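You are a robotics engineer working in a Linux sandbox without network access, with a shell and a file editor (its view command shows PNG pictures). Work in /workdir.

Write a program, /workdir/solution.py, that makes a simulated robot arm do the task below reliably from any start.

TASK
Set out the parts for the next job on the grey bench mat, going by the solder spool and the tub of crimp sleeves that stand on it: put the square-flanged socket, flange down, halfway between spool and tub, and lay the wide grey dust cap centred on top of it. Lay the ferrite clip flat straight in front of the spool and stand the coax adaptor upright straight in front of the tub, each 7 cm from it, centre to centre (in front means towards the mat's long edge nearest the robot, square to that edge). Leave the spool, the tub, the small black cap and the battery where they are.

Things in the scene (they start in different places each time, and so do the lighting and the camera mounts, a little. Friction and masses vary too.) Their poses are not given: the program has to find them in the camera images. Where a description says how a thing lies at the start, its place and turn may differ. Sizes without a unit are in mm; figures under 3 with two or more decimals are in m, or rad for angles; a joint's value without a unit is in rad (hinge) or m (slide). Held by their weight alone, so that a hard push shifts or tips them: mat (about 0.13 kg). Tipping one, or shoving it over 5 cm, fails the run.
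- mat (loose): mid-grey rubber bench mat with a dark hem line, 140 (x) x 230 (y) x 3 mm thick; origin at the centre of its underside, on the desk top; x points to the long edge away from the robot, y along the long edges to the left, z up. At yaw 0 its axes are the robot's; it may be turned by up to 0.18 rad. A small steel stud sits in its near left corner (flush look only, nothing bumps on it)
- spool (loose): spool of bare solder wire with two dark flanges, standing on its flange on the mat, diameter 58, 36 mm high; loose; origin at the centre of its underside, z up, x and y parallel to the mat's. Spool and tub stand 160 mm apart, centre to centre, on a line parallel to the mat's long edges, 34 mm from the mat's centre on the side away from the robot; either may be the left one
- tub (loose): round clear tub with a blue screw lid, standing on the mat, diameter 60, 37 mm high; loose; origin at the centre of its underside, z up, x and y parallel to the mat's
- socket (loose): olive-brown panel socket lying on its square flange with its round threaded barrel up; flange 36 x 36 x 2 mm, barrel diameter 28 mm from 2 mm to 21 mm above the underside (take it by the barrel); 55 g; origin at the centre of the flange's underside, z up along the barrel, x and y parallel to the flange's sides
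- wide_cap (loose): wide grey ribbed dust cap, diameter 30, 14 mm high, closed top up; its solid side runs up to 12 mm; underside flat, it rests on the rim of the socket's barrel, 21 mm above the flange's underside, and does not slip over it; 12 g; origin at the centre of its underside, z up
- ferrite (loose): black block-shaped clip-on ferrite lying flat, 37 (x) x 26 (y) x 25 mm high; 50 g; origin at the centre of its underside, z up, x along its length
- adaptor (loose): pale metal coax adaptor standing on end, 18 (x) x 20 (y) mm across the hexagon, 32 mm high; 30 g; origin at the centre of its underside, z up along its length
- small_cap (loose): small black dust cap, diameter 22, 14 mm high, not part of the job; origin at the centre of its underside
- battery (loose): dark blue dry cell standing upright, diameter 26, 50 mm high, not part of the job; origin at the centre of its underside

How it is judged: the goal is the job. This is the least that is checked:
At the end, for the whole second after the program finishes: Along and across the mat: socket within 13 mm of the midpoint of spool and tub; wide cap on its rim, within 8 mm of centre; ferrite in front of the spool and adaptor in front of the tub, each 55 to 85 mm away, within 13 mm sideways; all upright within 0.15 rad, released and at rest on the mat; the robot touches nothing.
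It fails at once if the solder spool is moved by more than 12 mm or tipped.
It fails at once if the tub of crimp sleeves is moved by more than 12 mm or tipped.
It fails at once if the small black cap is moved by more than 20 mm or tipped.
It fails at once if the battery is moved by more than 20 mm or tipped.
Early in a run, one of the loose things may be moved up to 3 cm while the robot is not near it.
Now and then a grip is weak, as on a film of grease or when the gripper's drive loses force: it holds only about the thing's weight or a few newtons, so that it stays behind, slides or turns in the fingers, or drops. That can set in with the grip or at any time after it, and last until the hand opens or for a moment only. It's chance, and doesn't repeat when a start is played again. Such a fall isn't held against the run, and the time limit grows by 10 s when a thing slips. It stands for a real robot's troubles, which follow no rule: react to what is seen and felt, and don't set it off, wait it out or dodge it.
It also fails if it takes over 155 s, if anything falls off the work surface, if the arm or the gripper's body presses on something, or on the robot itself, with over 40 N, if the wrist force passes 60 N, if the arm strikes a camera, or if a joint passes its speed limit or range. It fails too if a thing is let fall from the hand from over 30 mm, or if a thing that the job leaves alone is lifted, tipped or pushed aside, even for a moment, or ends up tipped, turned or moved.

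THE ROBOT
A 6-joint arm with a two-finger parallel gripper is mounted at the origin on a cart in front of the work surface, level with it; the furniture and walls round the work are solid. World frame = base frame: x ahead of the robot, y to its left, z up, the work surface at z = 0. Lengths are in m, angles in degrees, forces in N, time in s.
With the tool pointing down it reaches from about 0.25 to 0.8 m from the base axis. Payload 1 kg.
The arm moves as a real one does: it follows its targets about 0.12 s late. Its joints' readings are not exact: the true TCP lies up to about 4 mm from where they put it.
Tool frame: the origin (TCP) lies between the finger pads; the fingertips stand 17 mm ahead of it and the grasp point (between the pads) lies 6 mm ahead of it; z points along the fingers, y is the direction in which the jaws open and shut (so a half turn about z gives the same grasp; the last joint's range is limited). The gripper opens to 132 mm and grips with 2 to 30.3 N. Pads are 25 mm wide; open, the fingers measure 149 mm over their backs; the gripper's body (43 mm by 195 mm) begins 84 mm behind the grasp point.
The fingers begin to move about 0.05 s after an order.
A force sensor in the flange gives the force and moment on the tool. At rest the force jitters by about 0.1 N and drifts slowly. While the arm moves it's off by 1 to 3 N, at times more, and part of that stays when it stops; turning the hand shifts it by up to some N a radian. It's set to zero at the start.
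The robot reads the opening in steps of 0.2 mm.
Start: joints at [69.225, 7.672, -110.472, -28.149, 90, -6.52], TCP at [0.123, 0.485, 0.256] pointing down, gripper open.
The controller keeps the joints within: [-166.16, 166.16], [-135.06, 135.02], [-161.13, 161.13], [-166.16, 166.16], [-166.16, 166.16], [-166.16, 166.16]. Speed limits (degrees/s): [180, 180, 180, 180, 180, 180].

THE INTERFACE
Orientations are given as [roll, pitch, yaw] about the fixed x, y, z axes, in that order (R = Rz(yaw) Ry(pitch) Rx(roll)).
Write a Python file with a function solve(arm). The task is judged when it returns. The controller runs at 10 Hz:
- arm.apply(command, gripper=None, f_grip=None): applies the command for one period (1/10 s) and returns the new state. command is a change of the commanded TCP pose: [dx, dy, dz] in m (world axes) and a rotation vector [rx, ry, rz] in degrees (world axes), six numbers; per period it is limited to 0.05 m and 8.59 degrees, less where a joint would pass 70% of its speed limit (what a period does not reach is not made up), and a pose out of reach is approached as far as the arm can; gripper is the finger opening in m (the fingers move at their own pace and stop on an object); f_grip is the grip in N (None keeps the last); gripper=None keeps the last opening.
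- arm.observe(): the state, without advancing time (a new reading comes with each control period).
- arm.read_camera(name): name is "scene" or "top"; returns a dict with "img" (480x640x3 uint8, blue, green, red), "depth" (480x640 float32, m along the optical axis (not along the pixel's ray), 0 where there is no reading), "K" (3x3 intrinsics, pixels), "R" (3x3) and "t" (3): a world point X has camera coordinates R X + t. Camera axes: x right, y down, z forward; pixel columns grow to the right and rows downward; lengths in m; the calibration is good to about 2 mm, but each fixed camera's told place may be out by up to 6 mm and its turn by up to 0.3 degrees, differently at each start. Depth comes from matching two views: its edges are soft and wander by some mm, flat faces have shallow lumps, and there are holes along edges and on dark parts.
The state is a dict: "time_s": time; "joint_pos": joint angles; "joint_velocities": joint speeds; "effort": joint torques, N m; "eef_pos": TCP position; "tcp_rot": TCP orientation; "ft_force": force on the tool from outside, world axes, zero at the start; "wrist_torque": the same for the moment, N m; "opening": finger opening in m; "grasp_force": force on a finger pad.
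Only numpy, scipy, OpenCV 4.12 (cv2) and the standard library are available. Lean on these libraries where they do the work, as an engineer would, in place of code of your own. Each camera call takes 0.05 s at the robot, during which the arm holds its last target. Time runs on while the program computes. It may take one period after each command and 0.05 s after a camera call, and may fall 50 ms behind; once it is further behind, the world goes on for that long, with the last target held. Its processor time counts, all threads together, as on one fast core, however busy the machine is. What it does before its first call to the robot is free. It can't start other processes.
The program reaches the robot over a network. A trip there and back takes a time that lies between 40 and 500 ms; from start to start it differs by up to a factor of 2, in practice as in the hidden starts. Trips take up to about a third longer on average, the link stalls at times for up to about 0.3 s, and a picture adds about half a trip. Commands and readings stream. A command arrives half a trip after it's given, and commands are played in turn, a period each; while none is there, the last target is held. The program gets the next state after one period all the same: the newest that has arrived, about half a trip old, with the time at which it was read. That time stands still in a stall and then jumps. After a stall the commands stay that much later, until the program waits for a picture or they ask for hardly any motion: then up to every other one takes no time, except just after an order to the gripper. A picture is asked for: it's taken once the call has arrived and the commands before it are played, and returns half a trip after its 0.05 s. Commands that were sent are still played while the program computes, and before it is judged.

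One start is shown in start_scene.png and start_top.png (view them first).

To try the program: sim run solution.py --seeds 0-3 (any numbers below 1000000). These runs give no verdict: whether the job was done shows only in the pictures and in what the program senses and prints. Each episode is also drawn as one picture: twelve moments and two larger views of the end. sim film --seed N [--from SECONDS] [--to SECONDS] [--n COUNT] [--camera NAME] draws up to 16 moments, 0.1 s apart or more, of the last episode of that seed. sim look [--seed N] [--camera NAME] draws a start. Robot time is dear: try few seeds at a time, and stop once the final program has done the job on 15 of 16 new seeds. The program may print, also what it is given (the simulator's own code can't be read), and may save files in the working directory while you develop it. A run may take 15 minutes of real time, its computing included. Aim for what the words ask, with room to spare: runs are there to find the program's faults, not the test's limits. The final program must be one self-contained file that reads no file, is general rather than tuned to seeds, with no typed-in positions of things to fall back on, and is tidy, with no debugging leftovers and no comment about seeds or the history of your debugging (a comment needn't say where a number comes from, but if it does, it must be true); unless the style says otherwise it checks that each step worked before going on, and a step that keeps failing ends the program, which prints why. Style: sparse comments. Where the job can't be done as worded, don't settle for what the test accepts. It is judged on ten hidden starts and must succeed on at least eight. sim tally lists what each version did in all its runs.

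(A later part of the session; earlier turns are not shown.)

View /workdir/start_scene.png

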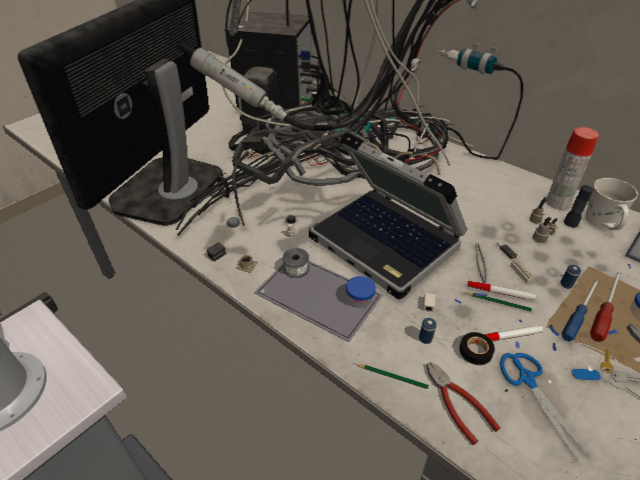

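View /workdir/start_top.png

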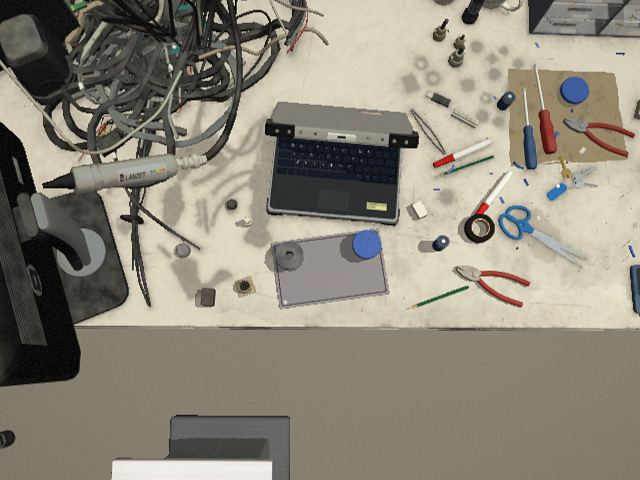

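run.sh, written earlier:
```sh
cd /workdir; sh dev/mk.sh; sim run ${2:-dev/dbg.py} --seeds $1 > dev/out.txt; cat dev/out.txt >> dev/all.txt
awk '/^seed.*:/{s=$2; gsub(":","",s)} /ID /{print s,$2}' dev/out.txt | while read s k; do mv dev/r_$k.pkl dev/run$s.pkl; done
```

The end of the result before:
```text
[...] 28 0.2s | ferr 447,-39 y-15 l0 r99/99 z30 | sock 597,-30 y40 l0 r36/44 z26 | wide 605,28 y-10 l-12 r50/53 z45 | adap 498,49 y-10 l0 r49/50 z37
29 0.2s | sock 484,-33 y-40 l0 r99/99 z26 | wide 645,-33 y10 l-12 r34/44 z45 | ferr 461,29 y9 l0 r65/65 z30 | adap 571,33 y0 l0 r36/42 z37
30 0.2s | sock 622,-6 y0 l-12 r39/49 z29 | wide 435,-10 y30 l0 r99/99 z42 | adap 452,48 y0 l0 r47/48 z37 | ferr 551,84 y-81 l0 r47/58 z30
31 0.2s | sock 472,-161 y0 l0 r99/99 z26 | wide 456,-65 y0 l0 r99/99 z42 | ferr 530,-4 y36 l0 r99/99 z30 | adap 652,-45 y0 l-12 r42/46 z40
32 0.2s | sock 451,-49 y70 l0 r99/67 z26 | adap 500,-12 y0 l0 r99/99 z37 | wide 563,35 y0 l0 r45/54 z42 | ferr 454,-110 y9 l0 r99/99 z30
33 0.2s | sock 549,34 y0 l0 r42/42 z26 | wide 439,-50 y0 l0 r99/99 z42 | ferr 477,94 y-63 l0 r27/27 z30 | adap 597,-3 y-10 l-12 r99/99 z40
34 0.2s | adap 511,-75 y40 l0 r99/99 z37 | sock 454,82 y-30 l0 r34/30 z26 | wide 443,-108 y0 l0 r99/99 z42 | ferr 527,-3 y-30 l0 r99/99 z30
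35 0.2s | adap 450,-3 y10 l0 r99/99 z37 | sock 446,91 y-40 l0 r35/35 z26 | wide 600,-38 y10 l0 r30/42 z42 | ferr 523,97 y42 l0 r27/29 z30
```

```bash
cd /workdir; sh dev/run.sh 16,29,30,12; cat dev/out.txt | grep -v -E "contact|cands|way |look|mat |grip"
```

```text
seed 16: ran (86.23 s, 5.83 s of it while the program computed)
  peaks (forces smoothed over 0.04 s; joint_speed as a share of its limit): {'wrist_N': 12.72, 'joint_speed': 0.51}
  printed:
    5.0 calib [0.002 0.005] 0.5613
    6.8 pick ferrite [ 0.656 -0.023] [-30. -22.] 0.0634 2.0589
    18.0 touch 0.0015
    19.8 place ferrite [ 0.4901 -0.3058] -3.4533 58 0.0315
    26.9 down 0.0008
    29.9 pick socket [0.46  0.124] [-90.   0.] 0.0654 0.6026
    39.0 place socket [ 0.564  -0.2305] -33.4533 61 0.0228
    47.5 down -0.0002
    50.6 pick wide_cap [ 0.46 -0.01] [0. 0.] 0.0674 0.0181
    57.6 place wide_cap [ 0.5663 -0.2309] -0.0 43 0.0388
    63.8 down -0.0002
    66.8 stack 1.0217 [0. 0.] [0. 0.]
    66.8 pick adaptor [ 0.522 -0.05 ] [0. 0.] 0.0564 0.0181
    74.7 place adaptor [ 0.4981 -0.1468] 0.0 15 0.0338
    80.7 down 0.0004
    83.5 stack 1.0195 [0. 0.] [0. 0.]
    Done. Seen off their places by: socket 2.3 mm, ferrite 1.7 mm, wide_cap 0.0 mm, adaptor 1.4 mm
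    ID 4f1ae9
seed 29: ran (94.77 s, 3.53 s of it while the program computed)
  peaks (forces smoothed over 0.04 s; joint_speed as a share of its limit): {'wrist_N': 25.2, 'joint_speed': 0.46}
  printed:
    4.8 calib [ 0.003 -0.001] 0.5891
    6.5 pick socket [ 0.487 -0.035] [-40.   0.] 0.0654 0.185
    15.1 touch -0.0019
    17.4 place socket [ 0.5525 -0.2515] -86.6742 43 0.0241
    23.6 down -0.0
    26.7 pick wide_cap [ 0.676 -0.038] [-20. -22.] 0.0674 3.1351
    33.8 place wide_cap [ 0.5567 -0.2499] -80.0 50 0.0448
    41.2 down 0.0005
    44.1 stack 0.9246 [0.003 0.003] [ 0.    -0.001]
    44.1 pick wide_cap [ 0.5597 -0.2469] [-60.   0.] 0.0674 0.2897
    51.2 place wide_cap [ 0.5567 -0.2509] -60.0 2 0.0401
    54.7 down 0.0002
    57.7 stack 0.8812 [0.003 0.001] [0. 0.]
    57.7 pick ferrite [0.464 0.028] [9. 0.] 0.0634 0.0716
    64.8 place ferrite [ 0.4762 -0.3253] -4.6742 71 0.0281
    72.1 down -0.0
    75.2 stack 0.8827 [0.003 0.001] [0. 0.]
    75.2 pick adaptor [0.574 0.032] [0. 0.] 0.0564 0.0245
    83.1 place adaptor [ 0.4892 -0.1663] 0.0 29 0.0351
    89.6 down 0.0006
    92.2 stack 0.8828 [0.003 0.001] [0. 0.]
    Done. Seen off their places by: socket 4.2 mm, ferrite 1.5 mm, wide_cap 3.2 mm, adaptor 1.3 mm
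    ID c63356
seed 30: ran (101.73 s, 4.28 s of it while the program computed)
  peaks (forces smoothed over 0.04 s; joint_speed as a share of its limit): {'wrist_N': 17.85, 'joint_speed': 0.46}
  printed:
    5.5 calib [0.004 0.004] 0.5432
    7.5 pick socket [ 0.626 -0.002] [  0. -12.] 0.0654 1.0584
    18.1 touch -0.0003
    20.7 place socket [ 0.561  -0.2335] 65.1343 43 0.0257
    28.3 down 0.0003
    31.6 pick wide_cap [ 0.439 -0.006] [0. 0.] 0.0674 0.0112
    38.9 place wide_cap [ 0.5627 -0.2332] -0.0 48 0.0391
    wide_cap: the part slipped out of the fingers
    42.0 stack 0.0685 [-0.003  0.008] [0. 0.]
    42.0 pick wide_cap [ 0.4391 -0.002 ] [0. 0.] 0.0674 0.0112
    49.1 place wide_cap [ 0.5627 -0.2332] -0.0 48 0.0391
    55.6 down -0.0004
    58.6 stack 0.9052 [0.002 0.001] [0. 0.]
    58.6 pick adaptor [0.437 0.072] [-20.   0.] 0.0564 0.1253
    67.5 place adaptor [ 0.494  -0.3166] -20.0 82 0.0341
    77.1 down -0.0015
    80.3 stack 0.9063 [0.002 0.001] [0. 0.]
    80.3 pick ferrite [0.554 0.088] [-78.   0.] 0.0744 0.7496
    88.7 place ferrite [ 0.488  -0.1556] 2.1343 40 0.0271
    95.9 down 0.0006
    98.7 stack 0.9012 [0.002 0.001] [0. 0.]
    Done. Seen off their places by: socket 1.7 mm, ferrite 3.9 mm, wide_cap 2.2 mm, adaptor 1.7 mm
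    ID 1b09c9
seed 12: ran (93.77 s, 3.9 s of it while the program computed)
  peaks (forces smoothed over 0.04 s; joint_speed as a share of its limit): {'wrist_N': 33.81, 'joint_speed': 0.46}
  printed:
    5.5 calib [-0.002 -0.005] 0.6155
    7.5 pick socket [ 0.458 -0.115] [-10.   0.] 0.0654 0.0167
    18.1 touch -0.0019
    20.6 place socket [ 0.5625 -0.3045] 67.1856 36 0.0241
    27.5 down -0.0003
    31.1 pick ferrite [ 0.59  -0.041] [-45.   0.] 0.0634 0.1999
    39.6 place ferrite [ 0.4835 -0.3757] -6.8144 51 0.0281
    47.4 down 0.0002
    50.7 pick wide_cap [0.503 0.083] [-70.   0.] 0.0674 0.3313
    58.3 place wide_cap [ 0.5636 -0.307 ] -70.0 76 0.0401
    66.0 down -0.0001
    69.3 stack 1.0118 [ 0.001 -0.002] [ 0.    -0.001]
    69.3 pick adaptor [0.586 0.06 ] [ 20. -12.] 0.0564 1.1986
    78.7 place adaptor [ 0.5025 -0.2167] 20.0 48 0.0377
    87.4 down 0.0005
    90.4 stack 1.0092 [ 0.001 -0.001] [0. 0.]
    Done. Seen off their places by: socket 3.6 mm, ferrite 2.6 mm, wide_cap 1.4 mm, adaptor 2.1 mm
    ID 044177
seed 12 drawn, picture: /workdir/pics/film_62_12.png
seed 16 drawn, picture: /workdir/pics/film_62_16.png
seed 29 drawn, picture: /workdir/pics/film_62_29.png
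seed 30 drawn, picture: /workdir/pics/film_62_30.png
4 run
```

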